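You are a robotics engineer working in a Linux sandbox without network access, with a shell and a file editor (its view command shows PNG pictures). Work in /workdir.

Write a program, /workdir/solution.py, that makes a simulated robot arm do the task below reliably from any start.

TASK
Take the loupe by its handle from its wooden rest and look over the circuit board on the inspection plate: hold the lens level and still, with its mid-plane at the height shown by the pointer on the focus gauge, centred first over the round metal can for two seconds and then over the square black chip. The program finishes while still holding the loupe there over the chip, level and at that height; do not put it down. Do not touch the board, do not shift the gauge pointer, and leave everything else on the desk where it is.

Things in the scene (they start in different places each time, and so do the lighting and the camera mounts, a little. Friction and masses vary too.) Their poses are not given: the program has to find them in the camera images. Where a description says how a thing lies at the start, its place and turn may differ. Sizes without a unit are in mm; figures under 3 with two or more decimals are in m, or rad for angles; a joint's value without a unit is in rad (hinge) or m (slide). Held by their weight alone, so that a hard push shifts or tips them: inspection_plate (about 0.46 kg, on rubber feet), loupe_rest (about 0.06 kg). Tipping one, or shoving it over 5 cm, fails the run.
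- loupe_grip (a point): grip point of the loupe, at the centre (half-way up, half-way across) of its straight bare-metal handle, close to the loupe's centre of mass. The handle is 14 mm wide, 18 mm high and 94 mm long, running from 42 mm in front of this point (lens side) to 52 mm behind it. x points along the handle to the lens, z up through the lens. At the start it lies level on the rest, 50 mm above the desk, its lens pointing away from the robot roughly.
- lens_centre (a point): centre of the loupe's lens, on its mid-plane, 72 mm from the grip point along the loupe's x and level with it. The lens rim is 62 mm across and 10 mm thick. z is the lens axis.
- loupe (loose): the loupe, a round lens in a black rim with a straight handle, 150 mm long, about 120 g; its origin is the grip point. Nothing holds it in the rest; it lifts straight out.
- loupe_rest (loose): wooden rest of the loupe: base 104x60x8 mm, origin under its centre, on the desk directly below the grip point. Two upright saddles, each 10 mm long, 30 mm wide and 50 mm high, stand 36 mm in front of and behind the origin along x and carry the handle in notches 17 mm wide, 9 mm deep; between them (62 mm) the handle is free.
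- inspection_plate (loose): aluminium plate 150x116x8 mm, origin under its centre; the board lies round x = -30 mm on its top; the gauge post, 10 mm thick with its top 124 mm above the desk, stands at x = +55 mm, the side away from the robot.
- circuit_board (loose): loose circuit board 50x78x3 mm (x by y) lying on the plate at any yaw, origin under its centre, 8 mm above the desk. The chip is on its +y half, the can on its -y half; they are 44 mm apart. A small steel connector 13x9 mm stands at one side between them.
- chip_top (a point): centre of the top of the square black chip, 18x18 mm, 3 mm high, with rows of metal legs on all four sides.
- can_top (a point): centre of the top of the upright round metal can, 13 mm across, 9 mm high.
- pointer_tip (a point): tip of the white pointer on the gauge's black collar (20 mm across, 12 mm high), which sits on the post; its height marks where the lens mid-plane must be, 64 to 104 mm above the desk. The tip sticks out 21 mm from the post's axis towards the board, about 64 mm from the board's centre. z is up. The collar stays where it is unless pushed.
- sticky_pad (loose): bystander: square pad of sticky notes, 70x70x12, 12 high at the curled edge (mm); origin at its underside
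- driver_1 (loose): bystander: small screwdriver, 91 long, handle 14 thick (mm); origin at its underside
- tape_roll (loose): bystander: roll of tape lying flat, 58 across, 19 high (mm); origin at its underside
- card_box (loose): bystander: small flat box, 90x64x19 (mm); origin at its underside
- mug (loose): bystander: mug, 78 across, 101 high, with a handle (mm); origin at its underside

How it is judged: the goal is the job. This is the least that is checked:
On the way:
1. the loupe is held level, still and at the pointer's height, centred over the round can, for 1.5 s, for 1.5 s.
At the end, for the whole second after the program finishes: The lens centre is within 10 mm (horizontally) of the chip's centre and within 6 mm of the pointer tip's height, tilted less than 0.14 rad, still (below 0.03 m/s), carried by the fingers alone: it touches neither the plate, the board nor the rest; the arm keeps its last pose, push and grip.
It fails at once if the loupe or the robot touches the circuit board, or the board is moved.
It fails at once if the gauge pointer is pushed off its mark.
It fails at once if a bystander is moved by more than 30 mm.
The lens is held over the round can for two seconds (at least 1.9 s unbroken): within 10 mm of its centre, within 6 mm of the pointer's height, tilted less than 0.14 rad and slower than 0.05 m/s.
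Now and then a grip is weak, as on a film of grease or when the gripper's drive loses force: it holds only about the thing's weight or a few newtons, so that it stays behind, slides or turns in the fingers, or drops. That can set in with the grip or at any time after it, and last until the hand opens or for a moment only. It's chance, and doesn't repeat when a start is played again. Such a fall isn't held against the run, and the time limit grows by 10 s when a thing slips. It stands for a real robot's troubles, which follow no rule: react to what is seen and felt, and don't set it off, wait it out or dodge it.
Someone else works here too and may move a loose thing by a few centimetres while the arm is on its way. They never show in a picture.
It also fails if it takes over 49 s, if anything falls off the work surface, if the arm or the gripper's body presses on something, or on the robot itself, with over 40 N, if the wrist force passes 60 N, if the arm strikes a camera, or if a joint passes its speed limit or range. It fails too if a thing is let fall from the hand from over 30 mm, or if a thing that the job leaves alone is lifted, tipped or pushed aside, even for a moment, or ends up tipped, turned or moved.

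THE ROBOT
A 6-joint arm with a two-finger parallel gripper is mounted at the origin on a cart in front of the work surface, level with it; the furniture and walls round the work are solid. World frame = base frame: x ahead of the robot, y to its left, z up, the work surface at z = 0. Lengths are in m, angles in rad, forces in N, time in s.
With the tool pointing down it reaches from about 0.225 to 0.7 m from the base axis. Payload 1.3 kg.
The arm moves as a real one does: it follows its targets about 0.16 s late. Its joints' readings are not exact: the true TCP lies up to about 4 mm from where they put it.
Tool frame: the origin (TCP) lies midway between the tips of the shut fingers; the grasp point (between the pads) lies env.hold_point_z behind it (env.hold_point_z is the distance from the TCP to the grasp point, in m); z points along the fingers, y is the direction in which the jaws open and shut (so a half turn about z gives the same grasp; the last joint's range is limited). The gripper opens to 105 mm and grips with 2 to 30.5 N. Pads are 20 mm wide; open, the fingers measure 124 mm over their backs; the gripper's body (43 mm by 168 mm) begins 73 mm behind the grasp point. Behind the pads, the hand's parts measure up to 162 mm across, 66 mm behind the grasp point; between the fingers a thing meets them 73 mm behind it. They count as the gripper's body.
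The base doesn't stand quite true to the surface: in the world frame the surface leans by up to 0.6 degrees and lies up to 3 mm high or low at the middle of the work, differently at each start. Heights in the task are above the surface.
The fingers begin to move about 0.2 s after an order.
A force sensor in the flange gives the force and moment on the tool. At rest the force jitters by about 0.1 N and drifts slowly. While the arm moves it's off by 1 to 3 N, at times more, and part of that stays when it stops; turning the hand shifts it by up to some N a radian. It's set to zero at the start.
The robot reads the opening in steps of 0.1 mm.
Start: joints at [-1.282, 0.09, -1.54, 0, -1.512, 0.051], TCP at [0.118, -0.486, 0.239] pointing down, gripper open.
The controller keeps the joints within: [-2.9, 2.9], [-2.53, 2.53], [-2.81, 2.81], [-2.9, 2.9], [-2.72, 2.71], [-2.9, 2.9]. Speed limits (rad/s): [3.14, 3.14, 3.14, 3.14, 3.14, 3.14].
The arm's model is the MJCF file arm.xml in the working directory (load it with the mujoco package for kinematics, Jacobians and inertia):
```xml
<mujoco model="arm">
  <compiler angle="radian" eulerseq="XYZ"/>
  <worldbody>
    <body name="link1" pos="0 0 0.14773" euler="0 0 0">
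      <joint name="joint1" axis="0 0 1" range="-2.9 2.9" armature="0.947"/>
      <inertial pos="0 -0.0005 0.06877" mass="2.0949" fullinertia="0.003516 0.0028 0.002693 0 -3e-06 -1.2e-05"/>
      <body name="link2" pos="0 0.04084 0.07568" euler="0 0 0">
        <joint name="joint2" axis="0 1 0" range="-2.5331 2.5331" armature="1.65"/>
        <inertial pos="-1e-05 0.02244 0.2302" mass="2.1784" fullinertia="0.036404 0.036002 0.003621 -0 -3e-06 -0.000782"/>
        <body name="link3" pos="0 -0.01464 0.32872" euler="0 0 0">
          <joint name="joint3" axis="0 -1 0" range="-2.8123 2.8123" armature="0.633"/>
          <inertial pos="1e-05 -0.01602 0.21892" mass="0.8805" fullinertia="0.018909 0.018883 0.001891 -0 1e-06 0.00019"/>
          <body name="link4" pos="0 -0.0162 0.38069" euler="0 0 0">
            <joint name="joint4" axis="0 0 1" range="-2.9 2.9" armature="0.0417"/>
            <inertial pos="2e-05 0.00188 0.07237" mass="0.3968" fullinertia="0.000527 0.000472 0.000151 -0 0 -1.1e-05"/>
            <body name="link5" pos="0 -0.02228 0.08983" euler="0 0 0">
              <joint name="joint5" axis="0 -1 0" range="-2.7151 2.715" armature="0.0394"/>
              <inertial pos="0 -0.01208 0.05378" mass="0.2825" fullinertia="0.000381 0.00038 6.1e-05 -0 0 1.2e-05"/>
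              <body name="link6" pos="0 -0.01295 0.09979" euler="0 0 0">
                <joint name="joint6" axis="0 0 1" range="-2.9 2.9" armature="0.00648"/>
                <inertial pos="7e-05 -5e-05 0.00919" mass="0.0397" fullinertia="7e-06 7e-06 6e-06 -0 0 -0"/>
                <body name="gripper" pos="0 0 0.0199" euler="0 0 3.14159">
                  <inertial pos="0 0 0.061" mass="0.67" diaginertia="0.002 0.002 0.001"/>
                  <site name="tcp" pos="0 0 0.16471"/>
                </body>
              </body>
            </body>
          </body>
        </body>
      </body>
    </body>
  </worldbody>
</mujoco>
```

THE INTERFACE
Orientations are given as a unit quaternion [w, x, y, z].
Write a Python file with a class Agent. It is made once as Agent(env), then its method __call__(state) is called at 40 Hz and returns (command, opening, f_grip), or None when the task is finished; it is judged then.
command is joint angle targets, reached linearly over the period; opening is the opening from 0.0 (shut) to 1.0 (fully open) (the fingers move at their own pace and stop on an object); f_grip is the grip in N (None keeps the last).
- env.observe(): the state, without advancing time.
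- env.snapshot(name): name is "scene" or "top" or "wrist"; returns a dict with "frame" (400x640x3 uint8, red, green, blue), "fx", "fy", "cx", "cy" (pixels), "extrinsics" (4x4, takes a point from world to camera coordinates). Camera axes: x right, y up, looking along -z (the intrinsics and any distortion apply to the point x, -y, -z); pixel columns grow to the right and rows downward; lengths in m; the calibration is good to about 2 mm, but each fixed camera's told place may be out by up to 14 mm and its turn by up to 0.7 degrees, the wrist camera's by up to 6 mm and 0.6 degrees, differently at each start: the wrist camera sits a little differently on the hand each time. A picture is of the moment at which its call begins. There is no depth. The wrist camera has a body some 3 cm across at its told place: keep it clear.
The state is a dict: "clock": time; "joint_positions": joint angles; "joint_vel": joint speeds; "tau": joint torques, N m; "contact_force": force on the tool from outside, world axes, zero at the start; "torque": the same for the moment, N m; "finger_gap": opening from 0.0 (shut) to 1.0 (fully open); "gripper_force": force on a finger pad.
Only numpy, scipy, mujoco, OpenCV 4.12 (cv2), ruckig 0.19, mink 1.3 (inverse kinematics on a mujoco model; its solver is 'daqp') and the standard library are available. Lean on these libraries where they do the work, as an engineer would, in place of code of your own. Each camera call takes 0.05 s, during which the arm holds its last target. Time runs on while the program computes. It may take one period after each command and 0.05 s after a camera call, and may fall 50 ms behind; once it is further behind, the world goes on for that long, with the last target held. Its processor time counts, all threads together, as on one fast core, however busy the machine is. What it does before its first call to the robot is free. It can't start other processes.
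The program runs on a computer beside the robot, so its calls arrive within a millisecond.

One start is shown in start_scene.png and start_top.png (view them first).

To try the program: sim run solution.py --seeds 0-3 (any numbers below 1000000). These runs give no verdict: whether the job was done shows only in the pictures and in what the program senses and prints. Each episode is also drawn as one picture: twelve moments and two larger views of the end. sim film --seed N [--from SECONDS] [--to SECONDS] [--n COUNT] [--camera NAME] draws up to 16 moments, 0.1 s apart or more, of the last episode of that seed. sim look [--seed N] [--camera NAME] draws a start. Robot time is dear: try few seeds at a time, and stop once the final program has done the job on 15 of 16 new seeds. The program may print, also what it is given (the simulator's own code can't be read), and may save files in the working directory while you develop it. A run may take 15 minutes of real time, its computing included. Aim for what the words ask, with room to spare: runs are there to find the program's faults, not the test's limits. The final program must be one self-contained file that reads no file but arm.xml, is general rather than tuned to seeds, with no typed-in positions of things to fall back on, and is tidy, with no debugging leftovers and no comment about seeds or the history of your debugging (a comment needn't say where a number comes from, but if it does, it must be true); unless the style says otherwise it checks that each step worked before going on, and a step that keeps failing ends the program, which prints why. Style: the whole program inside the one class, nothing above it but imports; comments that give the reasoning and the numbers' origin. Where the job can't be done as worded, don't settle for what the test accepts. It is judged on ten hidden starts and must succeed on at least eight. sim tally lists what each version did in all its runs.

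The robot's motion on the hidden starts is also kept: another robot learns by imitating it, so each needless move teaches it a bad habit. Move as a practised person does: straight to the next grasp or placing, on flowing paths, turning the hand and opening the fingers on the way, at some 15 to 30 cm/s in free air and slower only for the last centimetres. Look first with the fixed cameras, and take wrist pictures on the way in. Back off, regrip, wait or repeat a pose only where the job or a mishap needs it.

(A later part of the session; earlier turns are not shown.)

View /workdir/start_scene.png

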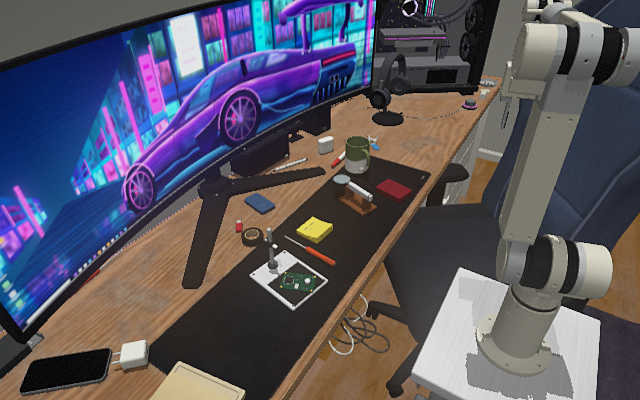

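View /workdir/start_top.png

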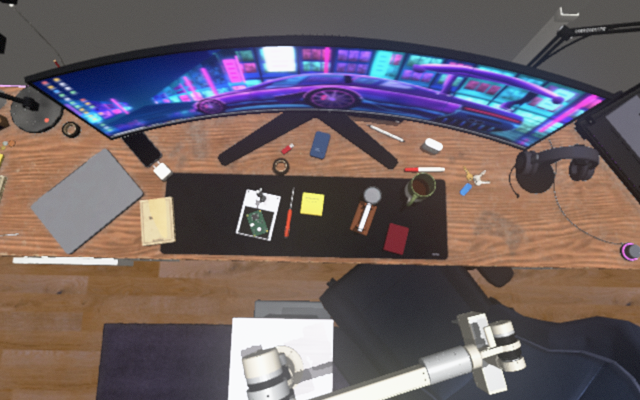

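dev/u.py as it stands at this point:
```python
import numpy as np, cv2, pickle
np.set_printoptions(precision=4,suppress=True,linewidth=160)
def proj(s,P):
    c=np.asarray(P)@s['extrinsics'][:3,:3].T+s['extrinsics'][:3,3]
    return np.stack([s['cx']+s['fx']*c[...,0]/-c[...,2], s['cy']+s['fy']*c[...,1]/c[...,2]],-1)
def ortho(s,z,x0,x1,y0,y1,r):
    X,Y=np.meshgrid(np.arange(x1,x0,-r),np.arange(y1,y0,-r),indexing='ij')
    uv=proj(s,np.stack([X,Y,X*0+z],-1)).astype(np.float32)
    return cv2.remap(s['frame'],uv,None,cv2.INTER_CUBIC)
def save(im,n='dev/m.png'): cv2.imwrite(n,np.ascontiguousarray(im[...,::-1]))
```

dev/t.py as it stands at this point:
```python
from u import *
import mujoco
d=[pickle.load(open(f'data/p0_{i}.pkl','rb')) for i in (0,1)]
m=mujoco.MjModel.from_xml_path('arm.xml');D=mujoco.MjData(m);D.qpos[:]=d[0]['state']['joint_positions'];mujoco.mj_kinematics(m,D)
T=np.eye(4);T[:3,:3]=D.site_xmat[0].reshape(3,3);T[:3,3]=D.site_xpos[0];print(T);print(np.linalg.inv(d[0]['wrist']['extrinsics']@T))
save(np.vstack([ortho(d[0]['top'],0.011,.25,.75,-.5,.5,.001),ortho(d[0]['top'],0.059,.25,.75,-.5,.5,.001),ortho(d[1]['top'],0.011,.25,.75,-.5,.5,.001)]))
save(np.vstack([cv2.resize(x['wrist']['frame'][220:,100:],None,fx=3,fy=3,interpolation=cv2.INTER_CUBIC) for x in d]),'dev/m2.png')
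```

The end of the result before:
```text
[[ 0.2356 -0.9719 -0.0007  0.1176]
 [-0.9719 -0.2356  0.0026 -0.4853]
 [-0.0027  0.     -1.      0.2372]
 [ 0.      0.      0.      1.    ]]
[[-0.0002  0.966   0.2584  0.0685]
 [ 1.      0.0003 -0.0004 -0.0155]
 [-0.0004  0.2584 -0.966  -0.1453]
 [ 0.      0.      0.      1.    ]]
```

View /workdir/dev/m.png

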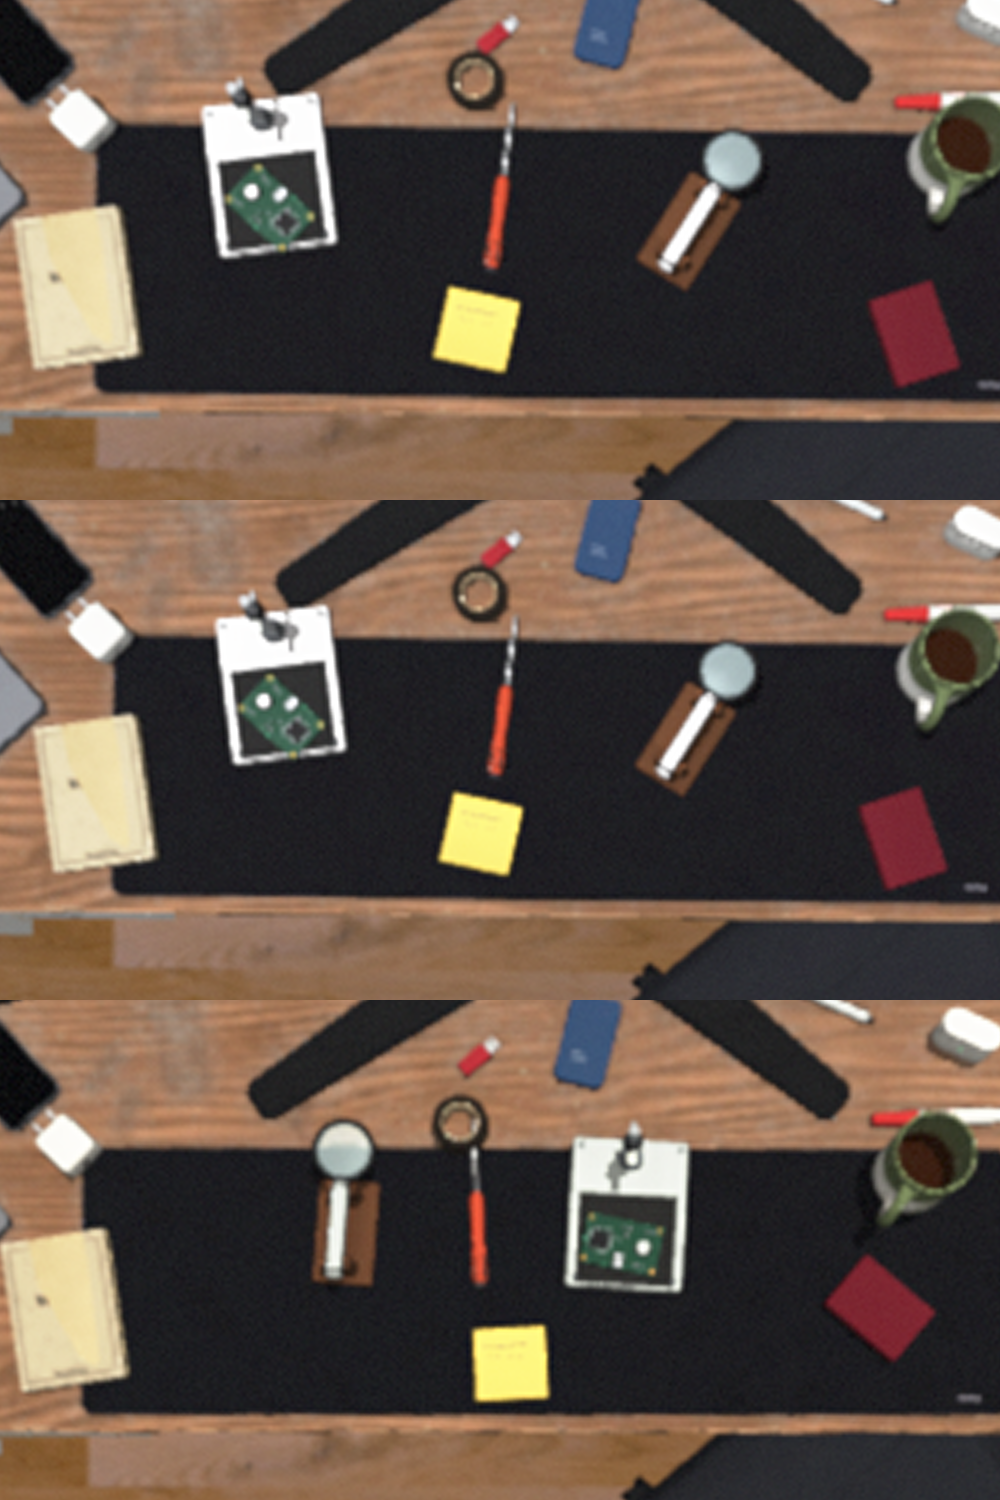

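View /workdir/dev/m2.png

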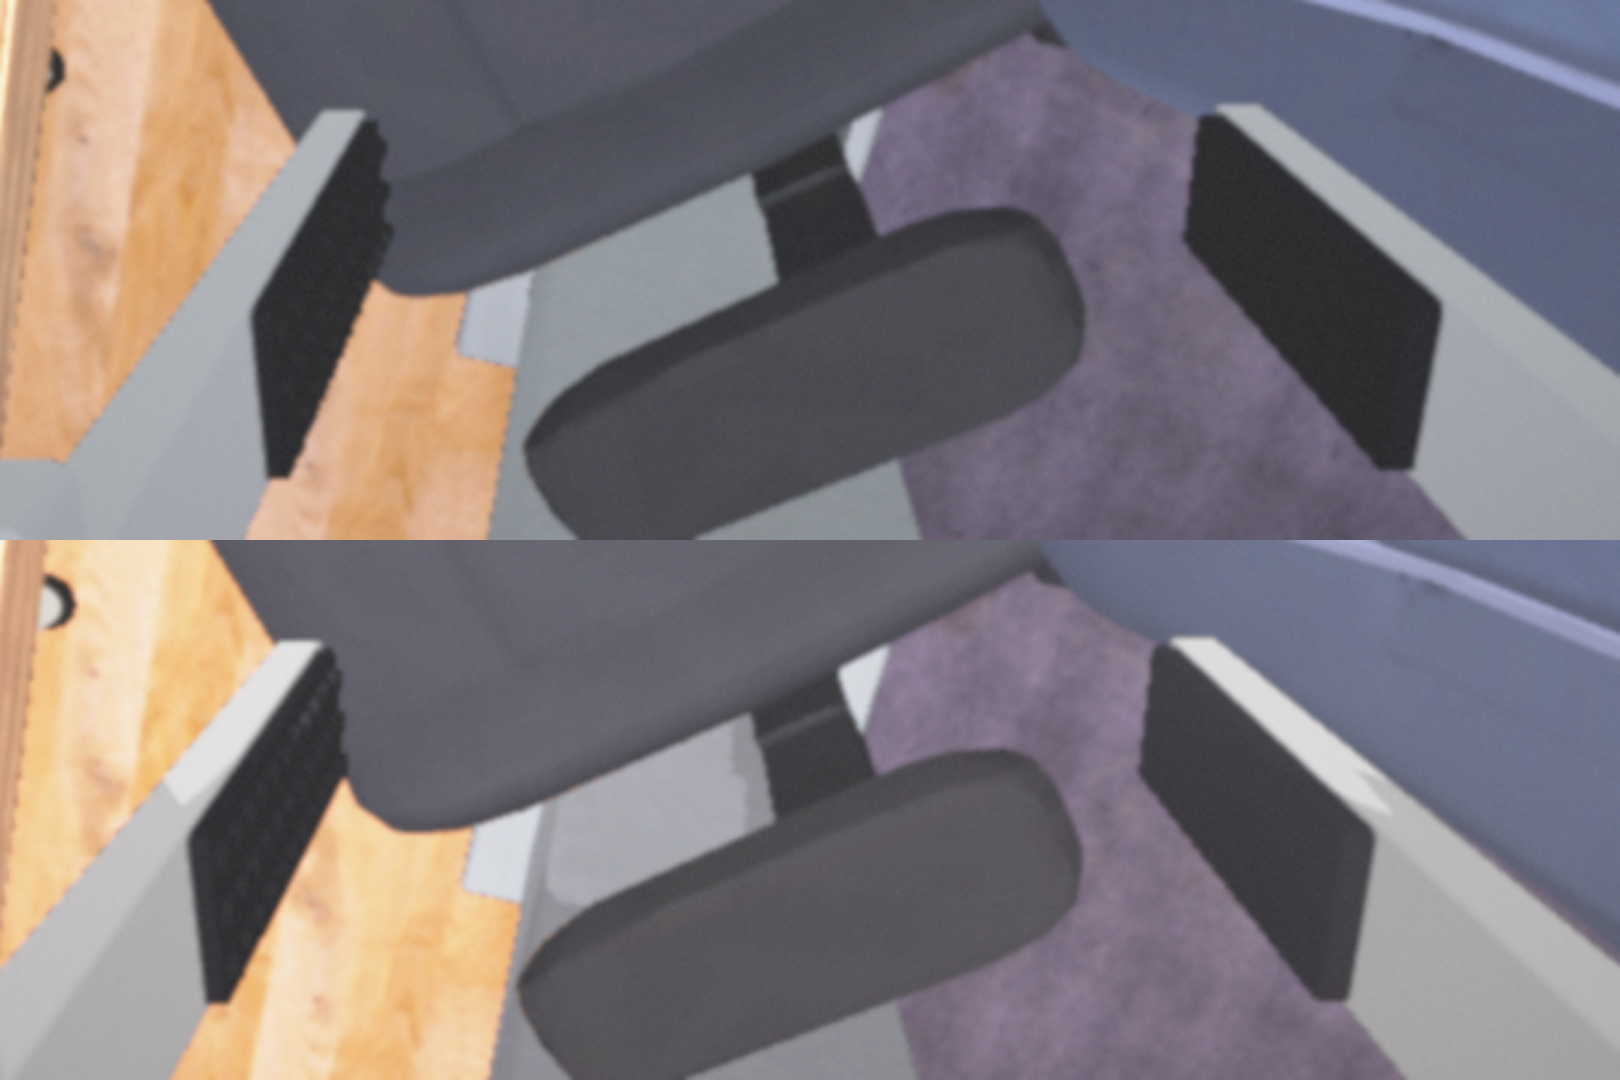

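```bash
cd /workdir; cat > dev/probe1.py <<'E'
import numpy as np, pickle, mujoco
from scipy.spatial.transform import Rotation as Ro
class Agent:
    def __init__(s, env):
        s.env=env; s.m=mujoco.MjModel.from_xml_path('arm.xml'); s.d=mujoco.MjData(s.m)
        s.q=env.observe()['joint_positions'].copy(); s.op=1.; s.log=[]; s.pics=[]; s.g=s.run()
    def ik(s,p,yaw,tilt,q):
        R=Ro.from_euler('ZY',[yaw,np.pi-tilt]).as_matrix()@np.diag([-1,-1,1.])
        q=q.copy();J=np.zeros((6,6))
        for i in range(50):
            s.d.qpos[:]=q;mujoco.mj_kinematics(s.m,s.d);mujoco.mj_comPos(s.m,s.d);mujoco.mj_jacSite(s.m,s.d,J[:3],J[3:],0)
            e=np.r_[p-s.d.site_xpos[0],Ro.from_matrix(R@s.d.site_xmat[0].reshape(3,3).T).as_rotvec()]
            dq=np.linalg.solve(J.T@J+1e-4*np.eye(6),J.T@e); q+=dq*min(1,.3/np.abs(dq).max())
        return q
    def snap(s,n='wrist'):
        st=s.env.observe();v=s.env.snapshot(n);v['state']=st;v['name']=n;s.pics.append(v)
    def go(s,p,yaw,tilt,T,mid=False):
        a=s.q.copy();b=s.ik(np.array(p),yaw,tilt,a);n=int(T*40);print(b.round(2))
        for i in range(1,n+1):
            u=i/n;s.q=a+(b-a)*u**3*(10-15*u+6*u*u)
            yield
            if mid and i in(n//3,n//2,2*n//3): s.snap()
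        for i in range(14): yield
        s.snap()
    def run(s):
        for n in('top','scene','wrist'): s.snap(n)
        t=.44
        yield from s.go([.47,-.17,.18],-.57,t,2.,True)
        s.op=.5
        yield from s.go([.50,-.18,.11],-.57,t,.8)
        yield from s.go([.50,-.18,.09],-.57,t,.5)
        s.op=.13
        yield from s.go([.48,.05,.16],.1,t,1.4,True)
        yield from s.go([.48,.14,.15],.1,t,.8)
        yield from s.go([.47,.22,.14],.1,t,.8)
        yield from s.go([.47,.22,.08],.1,t,.8)
        s.snap('scene');s.snap('top')
        pickle.dump((s.pics,s.log),open('data/p1.pkl','wb'))
    def __call__(s,st):
        try: next(s.g)
        except StopIteration: return None
        s.log.append((st,s.q.copy(),s.op))
        return s.q,s.op,20.
E
sim run dev/probe1.py --seeds 0; cat > dev/t.py <<'E'
from u import *
p,l=pickle.load(open('data/p1.pkl','rb'))
f=[x['frame'] for x in p[3:]];print(len(f))
save(np.vstack([np.hstack(f[i:i+3]) for i in range(0,15,3)]))
E
python dev/t.py
```

View /workdir/dev/m.png

```text
seed 0: ran (11.75 s)
  peaks (forces smoothed over 0.04 s; joint_speed as a share of its limit): {'wrist_N': 1.38, 'joint_speed': 0.31}
  printed:
    /workdir/dev/probe1.py:13: RuntimeWarning: divide by zero encountered in scalar divide
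      dq=np.linalg.solve(J.T@J+1e-4*np.eye(6),J.T@e); q+=dq*min(1,.3/np.abs(dq).max())
    [-0.21 -0.24 -2.05 -0.19 -0.92  0.44]
    [-0.22 -0.06 -2.05 -0.22 -0.75  0.48]
    [-0.22 -0.03 -2.07 -0.23 -0.7   0.49]
    [ 0.17 -0.29 -2.12 -0.04 -0.87  0.09]
    [ 0.41 -0.21 -2.09 -0.17 -0.85  0.39]
    [ 0.6  -0.12 -2.04 -0.27 -0.85  0.64]
    [ 0.59 -0.04 -2.11 -0.32 -0.71  0.7 ]
seed 0 drawn, picture: /workdir/pics/film_3_0.png
1 run
15
```

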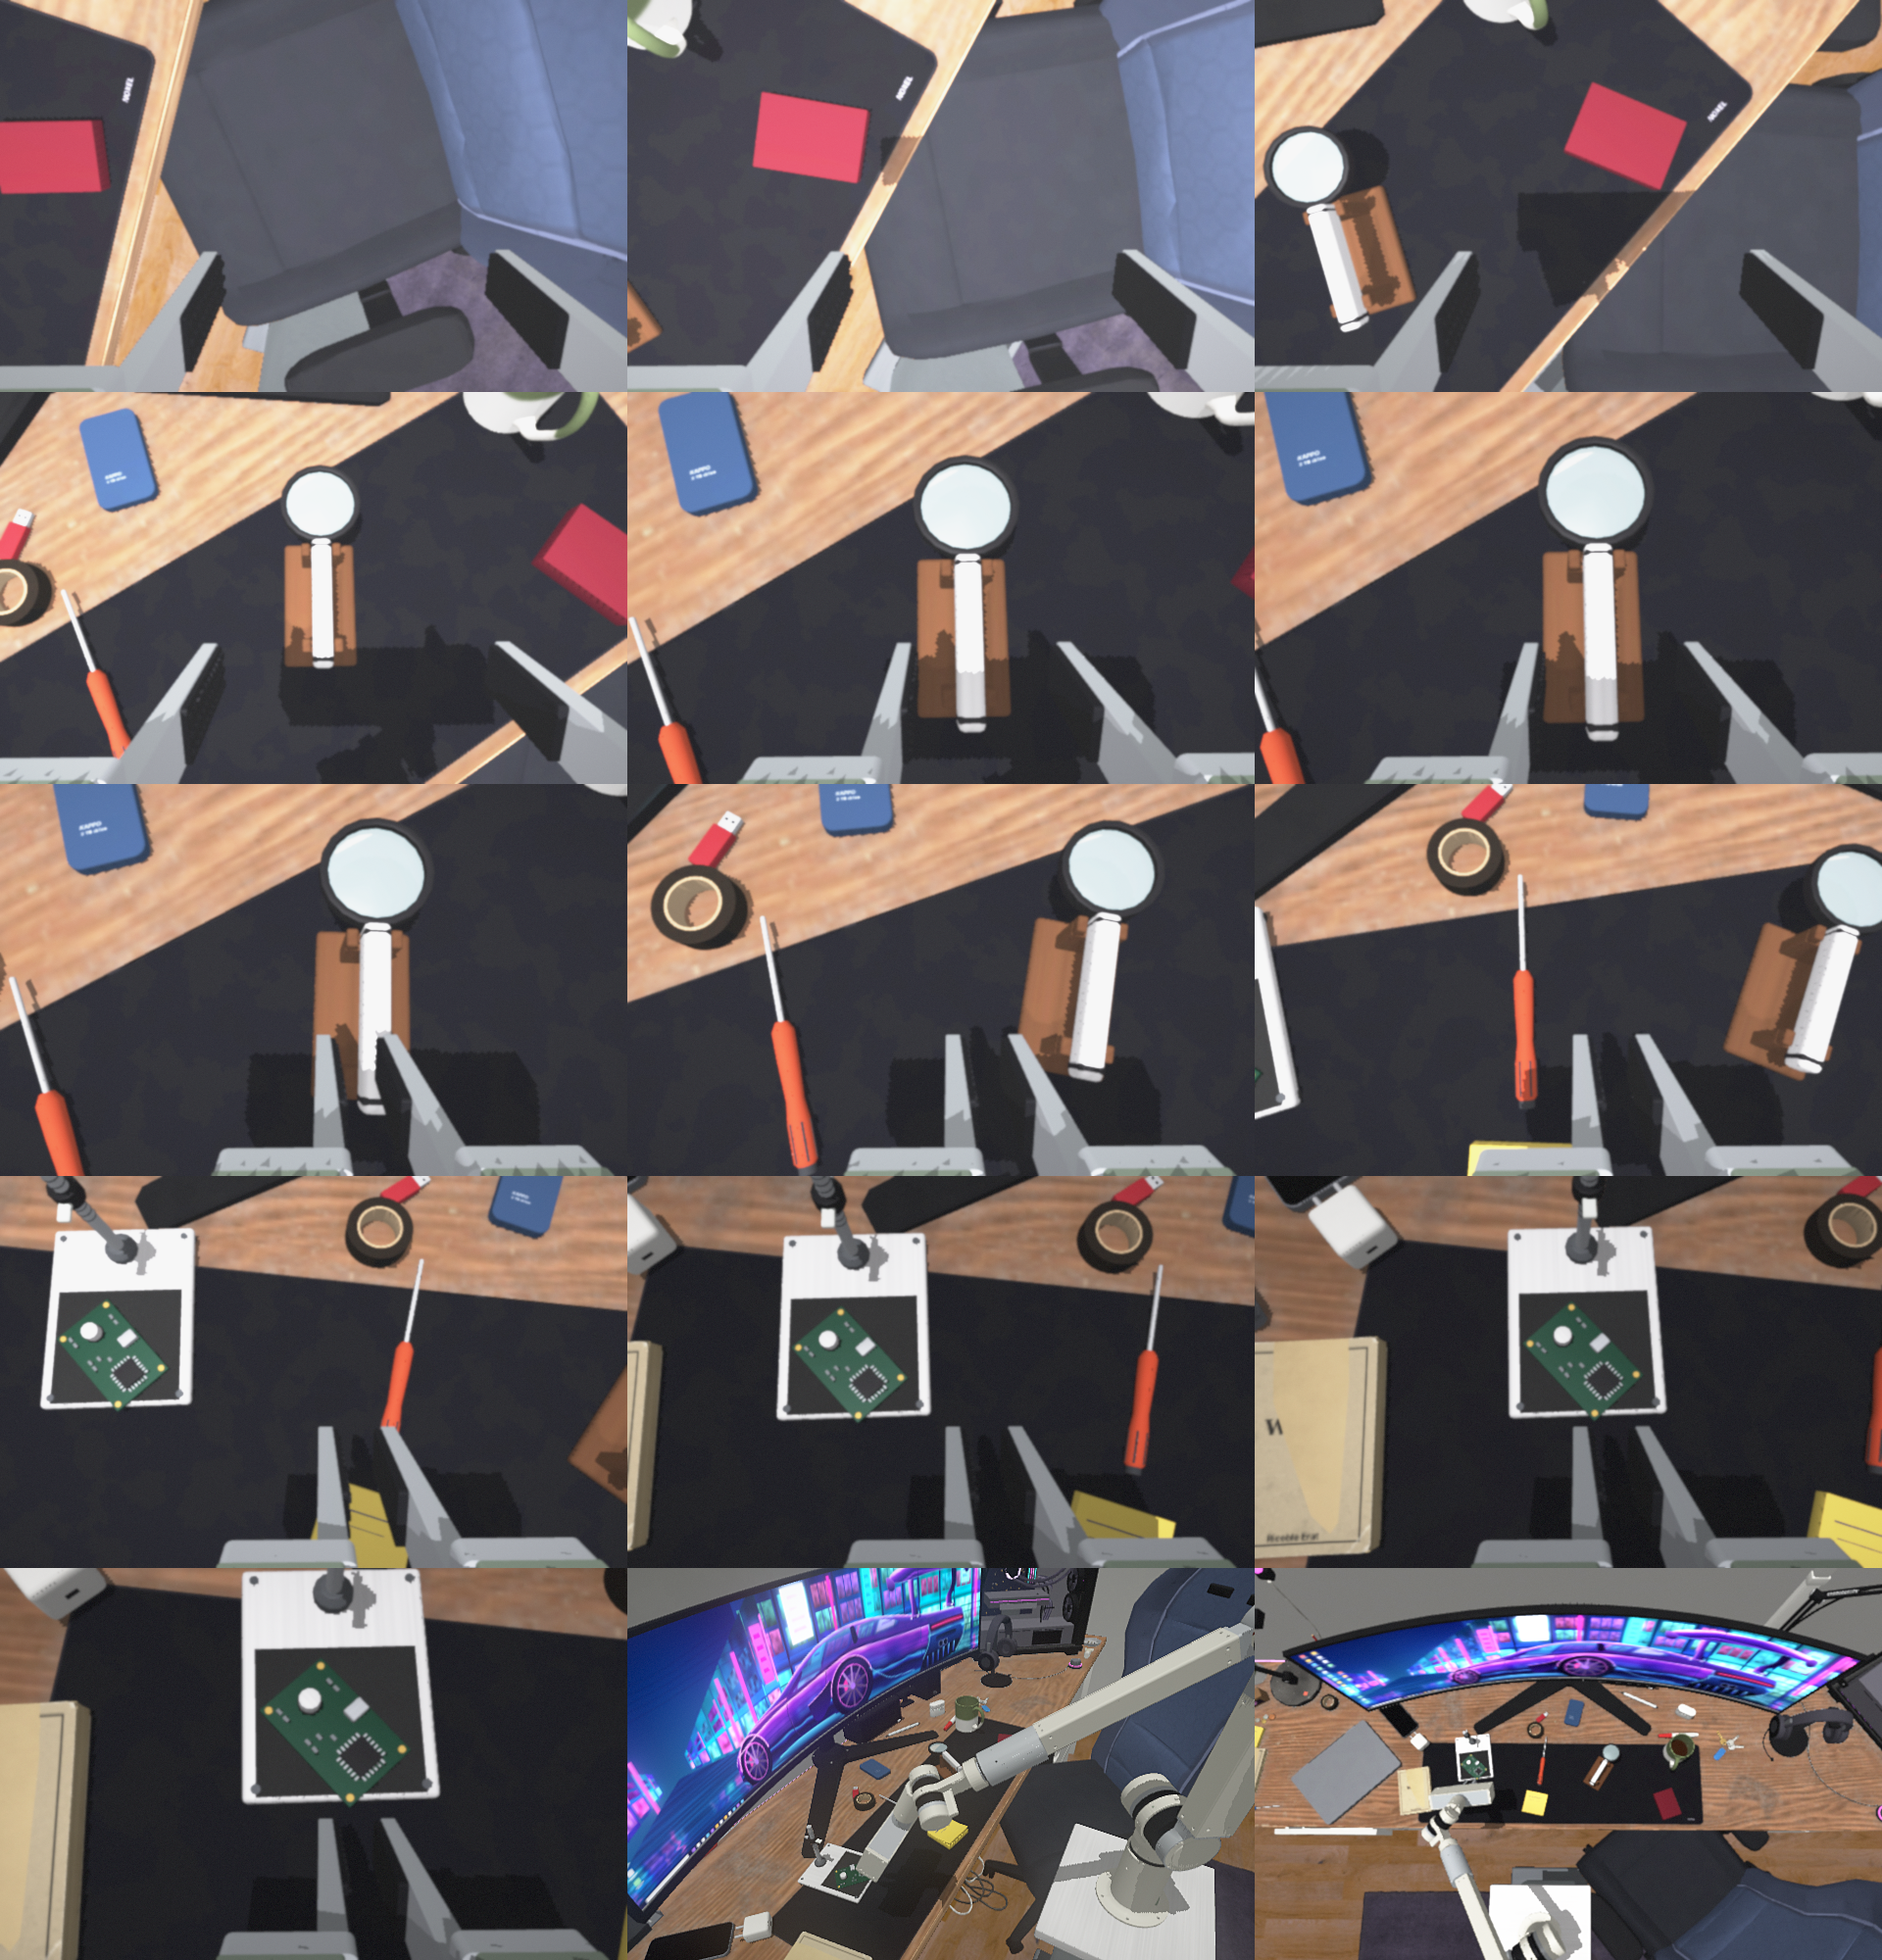

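```bash
cd /workdir; cat > dev/t.py <<'E'
from u import *
p,l=pickle.load(open('data/p1.pkl','rb'))
z=lambda i,x,y,w,h,k: cv2.resize(p[i]['frame'][y:y+h,x:x+w],None,fx=k,fy=k,interpolation=cv2.INTER_CUBIC)
save(np.vstack([np.hstack([z(8,270,30,160,330,4),z(15,230,0,260,330,4)]),np.hstack([z(12,20,0,140,100,4),z(13,140,0,140,100,4),z(14,280,0,140,100,4)])]))
t=np.array([x[0]['clock'] for x in l]);q=np.array([x[0]['joint_positions'] for x in l]);c=np.array([x[1] for x in l]);v=np.array([x[0]['joint_vel'] for x in l])
for i in list(range(0,100,1))[10:]: print(round(t[i],3),c[i,0].round(4),q[i,0].round(4),v[i,0].round(3),(q[i]-c[i]).round(4),l[i][0]['contact_force'].round(2))
for i in range(92,130,2): print(round(t[i],3),l[i][2],l[i][0]['finger_gap'])
import mujoco
m=mujoco.MjModel.from_xml_path('arm.xml');D=mujoco.MjData(m)
for s in p:
  if s['name']!='wrist':continue
  D.qpos[:]=s['state']['joint_positions'];mujoco.mj_kinematics(m,D)
  T=np.eye(4);T[:3,:3]=D.site_xmat[0].reshape(3,3);T[:3,3]=D.site_xpos[0];print(np.linalg.inv(s['extrinsics']@T)[:3,2:].T.ravel(),s['state']['finger_gap'])
E
python dev/t.py
```

View /workdir/dev/m.png

```text
0.4 -1.2601 -1.2813 0.044 [-0.0212  0.0068  0.0105  0.0039 -0.0117 -0.0079] [-0.46 -0.25  0.63]
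0.425 -1.254 -1.28 0.065 [-0.0259  0.0086  0.013   0.005  -0.014  -0.0095] [-0.75 -0.27  0.15]
0.45 -1.2471 -1.2781 0.091 [-0.031   0.0103  0.0155  0.0058 -0.0166 -0.0112] [-0.65 -0.38 -0.03]
0.475 -1.2392 -1.2756 0.114 [-0.0364  0.0121  0.0181  0.0066 -0.0193 -0.013 ] [-0.45 -0.31 -1.27]
0.5 -1.2303 -1.2723 0.147 [-0.042   0.0138  0.0206  0.0075 -0.0223 -0.0149] [-0.8  -0.3  -0.29]
0.525 -1.2205 -1.2683 0.17 [-0.0478  0.0156  0.0233  0.0085 -0.0254 -0.017 ] [-1.22 -0.14 -1.18]
0.55 -1.2098 -1.2636 0.205 [-0.0538  0.0174  0.026   0.0094 -0.0287 -0.0191] [-1.26  0.16 -1.08]
0.575 -1.1981 -1.2581 0.235 [-0.06    0.0192  0.0288  0.0105 -0.032  -0.0213] [-1.79  1.16 -1.94]
0.6 -1.1854 -1.2517 0.277 [-0.0663  0.0211  0.0317  0.0115 -0.0355 -0.0236] [-1.58 -0.57 -0.37]
0.625 -1.1718 -1.2444 0.31 [-0.0726  0.0229  0.0346  0.0126 -0.039  -0.0259] [-1.86 -0.16 -0.48]
0.65 -1.1572 -1.2362 0.346 [-0.079   0.0248  0.0376  0.0138 -0.0425 -0.0282] [-1.49  1.12  0.24]
0.675 -1.1417 -1.2272 0.378 [-0.0855  0.0267  0.0406  0.0149 -0.0461 -0.0306] [-2.97  0.48 -0.68]
0.7 -1.1253 -1.2173 0.412 [-0.092   0.0287  0.0436  0.016  -0.0497 -0.033 ] [-2.29 -0.24 -0.59]
0.725 -1.108 -1.2065 0.452 [-0.0984  0.0307  0.0467  0.0172 -0.0533 -0.0354] [-2.07 -0.99 -0.67]
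0.75 -1.0899 -1.1948 0.487 [-0.1048  0.0326  0.0497  0.0183 -0.0568 -0.0377] [-3.09 -0.79  0.16]
0.775 -1.071 -1.1821 0.525 [-0.1111  0.0346  0.0527  0.0194 -0.0602 -0.04  ] [-3.4   0.27  0.09]
0.8 -1.0513 -1.1686 0.559 [-0.1173  0.0364  0.0556  0.0205 -0.0636 -0.0422] [-2.17  0.1  -1.44]
0.875 -1.0309 -1.1235 0.588 [-0.0926  0.029   0.044   0.0168 -0.0506 -0.0337] [-1.19  0.47 -1.52]
0.9 -1.0098 -1.1098 0.508 [-0.1     0.0312  0.0475  0.0188 -0.0556 -0.037 ] [-0.96  0.29 -1.52]
0.925 -0.9881 -1.0977 0.473 [-0.1097  0.0341  0.052   0.0203 -0.0612 -0.0406] [-1.5  -0.14 -2.14]
0.95 -0.9657 -1.0857 0.499 [-0.12    0.0372  0.057   0.0216 -0.0665 -0.0441] [-2.97 -1.09 -1.52]
0.975 -0.9429 -1.0726 0.551 [-0.1297  0.0403  0.0617  0.0228 -0.0713 -0.0473] [-3.76 -0.63 -1.14]
1.0 -0.9195 -1.0579 0.621 [-0.1384  0.0429  0.0658  0.0241 -0.0756 -0.0501] [-2.84 -0.26 -1.9 ]
1.025 -0.8958 -1.0416 0.685 [-0.1458  0.0453  0.0694  0.0253 -0.0794 -0.0526] [-0.34  0.53 -1.  ]
1.05 -0.8716 -1.0238 0.742 [-0.1522  0.0472  0.0724  0.0264 -0.0826 -0.0548] [-2.47 -0.33 -1.3 ]
1.075 -0.8472 -1.0047 0.789 [-0.1575  0.0488  0.0748  0.0274 -0.0855 -0.0567] [-3.17  0.72 -1.19]
1.1 -0.8225 -0.9844 0.835 [-0.1619  0.0502  0.0769  0.0282 -0.0879 -0.0583] [-2.51 -0.36 -1.97]
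1.125 -0.7976 -0.9631 0.866 [-0.1655  0.0514  0.0785  0.0289 -0.0899 -0.0596] [-2.65  0.45 -1.23]
1.15 -0.7726 -0.9411 0.898 [-0.1685  0.0523  0.0799  0.0295 -0.0916 -0.0608] [-1.97 -0.59 -1.64]
1.175 -0.7476 -0.9184 0.917 [-0.1708  0.053   0.081   0.03   -0.093  -0.0617] [-2.52 -1.3  -1.65]
1.2 -0.7225 -0.8951 0.946 [-0.1726  0.0536  0.0819  0.0304 -0.0941 -0.0624] [-1.51  0.77 -2.51]
1.275 -0.6975 -0.8242 0.876 [-0.1267  0.0396  0.0602  0.0233 -0.0699 -0.0465] [-2.95  0.43 -1.83]
1.3 -0.6726 -0.804 0.74 [-0.1314  0.0409  0.0624  0.0249 -0.0736 -0.0489] [-3.88  1.   -2.69]
1.325 -0.6479 -0.7865 0.674 [-0.1386  0.043   0.0657  0.0259 -0.078  -0.0517] [-4.5  -0.07 -2.35]
1.35 -0.6235 -0.7697 0.68 [-0.1462  0.0453  0.0694  0.0266 -0.0818 -0.0542] [-4.67  0.04 -4.04]
1.375 -0.5994 -0.7521 0.725 [-0.1528  0.0473  0.0727  0.0273 -0.0847 -0.0561] [-4.55  0.27 -4.  ]
1.4 -0.5756 -0.7332 0.781 [-0.1576  0.0489  0.0751  0.0278 -0.0868 -0.0575] [-4.33  1.05 -2.79]
1.425 -0.5523 -0.713 0.831 [-0.1608  0.0499  0.0766  0.0283 -0.0882 -0.0584] [-3.85 -1.57 -3.94]
1.45 -0.5294 -0.6917 0.872 [-0.1623  0.0503  0.0773  0.0286 -0.0888 -0.0589] [-4.51 -2.67 -2.96]
1.475 -0.5071 -0.6695 0.903 [-0.1624  0.0504  0.0774  0.0287 -0.0888 -0.0589] [-4.54 -0.58 -2.44]
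1.5 -0.4853 -0.6468 0.915 [-0.1614  0.0501  0.0769  0.0286 -0.0883 -0.0586] [-3.93  1.   -2.76]
1.525 -0.4642 -0.6237 0.923 [-0.1595  0.0495  0.0759  0.0283 -0.0873 -0.0579] [-5.16 -0.24 -2.13]
1.55 -0.4438 -0.6006 0.926 [-0.1568  0.0487  0.0746  0.0279 -0.086  -0.057 ] [-4.6   0.34 -2.73]
1.575 -0.4241 -0.5776 0.915 [-0.1535  0.0476  0.073   0.0275 -0.0843 -0.0559] [-5.23 -0.47 -2.81]
1.65 -0.4052 -0.5113 0.79 [-0.1061  0.0331  0.0506  0.0199 -0.0593 -0.0395] [-3.39  1.51 -2.9 ]
1.675 -0.3871 -0.4933 0.657 [-0.1062  0.033   0.0505  0.0205 -0.0602 -0.0401] [-4.93 -0.38 -3.46]
1.7 -0.3698 -0.4779 0.581 [-0.1081  0.0335  0.0513  0.0207 -0.0616 -0.0409] [-5.51 -0.83 -3.51]
1.725 -0.3534 -0.4635 0.576 [-0.1101  0.0341  0.0524  0.0205 -0.0624 -0.0413] [-5.   -0.3  -3.97]
1.75 -0.338 -0.449 0.591 [-0.1111  0.0344  0.053   0.0203 -0.0625 -0.0414] [-5.9  -0.45 -4.29]
1.775 -0.3234 -0.434 0.613 [-0.1106  0.0343  0.0529  0.02   -0.0618 -0.041 ] [-5.92 -0.64 -3.69]
1.8 -0.3098 -0.4185 0.628 [-0.1087  0.0338  0.0521  0.0197 -0.0605 -0.0401] [-6.2  -1.64 -3.84]
1.825 -0.2971 -0.4027 0.633 [-0.1056  0.0328  0.0506  0.0191 -0.0586 -0.0389] [-5.29 -1.32 -3.02]
1.85 -0.2854 -0.3868 0.635 [-0.1014  0.0315  0.0486  0.0185 -0.0563 -0.0374] [-4.46 -2.07 -4.08]
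1.875 -0.2746 -0.3711 0.62 [-0.0965  0.03    0.0462  0.0177 -0.0537 -0.0356] [-5.01 -1.57 -3.83]
1.9 -0.2648 -0.3558 0.598 [-0.091   0.0283  0.0435  0.0168 -0.0508 -0.0337] [-5.05 -2.29 -3.64]
1.925 -0.256 -0.341 0.577 [-0.085   0.0264  0.0406  0.0158 -0.0476 -0.0316] [-4.2  -0.95 -4.03]
1.95 -0.2481 -0.3269 0.549 [-0.0788  0.0245  0.0377  0.0148 -0.0443 -0.0294] [-4.21 -0.95 -4.7 ]
1.975 -0.2411 -0.3136 0.519 [-0.0725  0.0226  0.0346  0.0137 -0.0409 -0.0272] [-5.63 -2.06 -3.67]
2.0 -0.235 -0.3011 0.478 [-0.066   0.0206  0.0316  0.0126 -0.0375 -0.0249] [-6.35 -1.39 -4.19]
2.025 -0.2298 -0.2894 0.446 [-0.0596  0.0186  0.0286  0.0115 -0.0341 -0.0226] [-4.86 -0.86 -4.99]
2.05 -0.2254 -0.2787 0.414 [-0.0533  0.0166  0.0255  0.0104 -0.0307 -0.0204] [-4.52 -1.65 -3.73]
2.075 -0.2218 -0.2688 0.376 [-0.047   0.0147  0.0226  0.0094 -0.0273 -0.0182] [-6.56 -1.7  -4.04]
2.1 -0.2189 -0.2599 0.343 [-0.041   0.0128  0.0198  0.0083 -0.0241 -0.016 ] [-6.68 -1.66 -3.66]
2.125 -0.2167 -0.2518 0.305 [-0.0352  0.011   0.017   0.0073 -0.021  -0.0139] [-7.12 -1.38 -4.53]
2.15 -0.215 -0.2447 0.263 [-0.0297  0.0093  0.0145  0.0063 -0.0179 -0.0119] [-6.88 -0.71 -4.48]
2.175 -0.2139 -0.2385 0.235 [-0.0246  0.0078  0.0121  0.0054 -0.0151 -0.01  ] [-7.07 -1.46 -4.18]
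2.2 -0.2132 -0.2331 0.2 [-0.02    0.0063  0.0098  0.0045 -0.0124 -0.0083] [-7.51 -1.42 -3.9 ]
2.225 -0.2128 -0.2286 0.166 [-0.0158  0.005   0.0079  0.0036 -0.0101 -0.0067] [-7.47 -2.07 -3.96]
2.25 -0.2127 -0.2248 0.137 [-0.0122  0.0039  0.0062  0.0029 -0.0079 -0.0053] [-6.59 -1.87 -3.44]
2.275 -0.2126 -0.2218 0.111 [-0.0092  0.0029  0.0047  0.0023 -0.0062 -0.0041] [-7.12 -1.45 -3.63]
2.3 -0.2126 -0.2194 0.084 [-0.0068  0.0022  0.0035  0.0018 -0.0047 -0.0031] [-6.96 -0.81 -3.77]
2.325 -0.2126 -0.2175 0.062 [-0.0049  0.0016  0.0026  0.0014 -0.0035 -0.0024] [-6.32 -1.81 -4.04]
2.35 -0.2126 -0.2162 0.045 [-0.0036  0.0011  0.002   0.001  -0.0026 -0.0017] [-6.13 -2.41 -4.86]
2.375 -0.2126 -0.2152 0.029 [-0.0026  0.0008  0.0015  0.0008 -0.0019 -0.0013] [-6.95 -2.5  -4.85]
2.4 -0.2126 -0.2146 0.02 [-0.0019  0.0006  0.0012  0.0006 -0.0014 -0.001 ] [-6.7 -2.  -5. ]
2.425 -0.2126 -0.2141 0.014 [-0.0015  0.0005  0.0009  0.0004 -0.0011 -0.0007] [-6.78 -2.16 -4.72]
2.45 -0.2126 -0.2139 0.012 [-0.0012  0.0004  0.0008  0.0003 -0.0008 -0.0005] [-6.74 -1.93 -4.58]
2.475 -0.2126 -0.2137 0.004 [-0.0011  0.0003  0.0006  0.0002 -0.0006 -0.0004] [-6.69 -2.25 -4.7 ]
2.5 -0.2126 -0.2136 0.003 [-0.0009  0.0003  0.0006  0.0002 -0.0004 -0.0003] [-6.65 -2.34 -4.58]
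2.525 -0.2126 -0.2135 0.001 [-0.0009  0.0002  0.0005  0.0001 -0.0003 -0.0002] [-6.62 -2.44 -4.57]
2.55 -0.2126 -0.2135 0.003 [-0.0008  0.0002  0.0004  0.0001 -0.0002 -0.0001] [-6.51 -2.43 -4.72]
2.575 -0.2126 -0.2134 0.001 [-0.0008  0.0002  0.0004  0.0001 -0.0002 -0.0001] [-6.41 -2.44 -4.52]
2.6 -0.2126 -0.2134 0.002 [-0.0008  0.0002  0.0003  0.0001 -0.0001 -0.0001] [-6.45 -2.32 -4.51]
2.625 -0.2126 -0.2134 0.001 [-0.0007  0.0002  0.0003  0.     -0.0001 -0.    ] [-6.31 -2.54 -4.6 ]
2.65 -0.2126 -0.2133 -0.004 [-0.0007  0.0001  0.0003  0.     -0.0001 -0.0001] [-6.14 -2.34 -4.66]
2.725 -0.2127 -0.2132 0.0 [-0.0005 -0.0003  0.0002  0.0001 -0.0004 -0.0001] [-6.45 -2.34 -4.95]
2.75 -0.2127 -0.2131 0.003 [-0.0004 -0.0011  0.0002  0.0002 -0.0013 -0.0003] [-6.57 -2.37 -4.66]
2.775 -0.2128 -0.2131 0.003 [-0.0003 -0.0027  0.0002  0.0005 -0.0028 -0.0006] [-6.38 -2.46 -4.84]
2.8 -0.2129 -0.2131 0.004 [-0.0002 -0.0051  0.0002  0.0008 -0.0052 -0.0011] [-6.26 -2.41 -4.67]
2.825 -0.2131 -0.213 0.001 [ 0.0001 -0.0085  0.0002  0.0014 -0.0084 -0.0018] [-6.49 -2.42 -4.51]
2.6 1.0 1.00009518370455
2.65 0.5 1.00009518370455
2.75 0.5 1.00009518370455
2.8 0.5 1.00009518370455
2.85 0.5 1.00009518370455
2.9 0.5 1.00009518370455
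2.95 0.5 0.9532552826956026
3.0 0.5 0.8659051970302685
3.05 0.5 0.7646297353893013
3.1 0.5 0.6595564439367981
3.15 0.5 0.5620788121073672
3.2 0.5 0.5215686274509804
3.25 0.5 0.5076432514753475
3.3 0.5 0.5025794783932991
3.35 0.5 0.501313535122787
3.4 0.5 0.500047591852275
3.45 0.5 0.500047591852275
3.5 0.5 0.500047591852275
3.55 0.5 0.500047591852275
[ 0.2584 -0.0004 -0.966   0.0685 -0.0154 -0.1453] 1.00009518370455
[ 0.2584 -0.0004 -0.966   0.0685 -0.0155 -0.1453] 1.00009518370455
[ 0.2584 -0.0004 -0.966   0.0685 -0.0155 -0.1453] 1.00009518370455
[ 0.2584 -0.0004 -0.966   0.0685 -0.0155 -0.1453] 1.00009518370455
[ 0.2584 -0.0004 -0.966   0.0685 -0.0154 -0.1453] 1.00009518370455
[ 0.2584 -0.0004 -0.966   0.0685 -0.0154 -0.1453] 0.500047591852275
[ 0.2584 -0.0004 -0.966   0.0685 -0.0154 -0.1453] 0.500047591852275
[ 0.2584 -0.0004 -0.966   0.0685 -0.0154 -0.1453] 0.14684941937940224
[ 0.2584 -0.0004 -0.966   0.0685 -0.0155 -0.1453] 0.1303921568627451
[ 0.2584 -0.0004 -0.966   0.0685 -0.0154 -0.1453] 0.1303921568627451
[ 0.2584 -0.0004 -0.966   0.0685 -0.0155 -0.1453] 0.1303921568627451
[ 0.2584 -0.0004 -0.966   0.0685 -0.0154 -0.1453] 0.1303921568627451
[ 0.2584 -0.0004 -0.966   0.0685 -0.0154 -0.1453] 0.1303921568627451
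[ 0.2584 -0.0004 -0.966   0.0685 -0.0154 -0.1453] 0.1303921568627451
```

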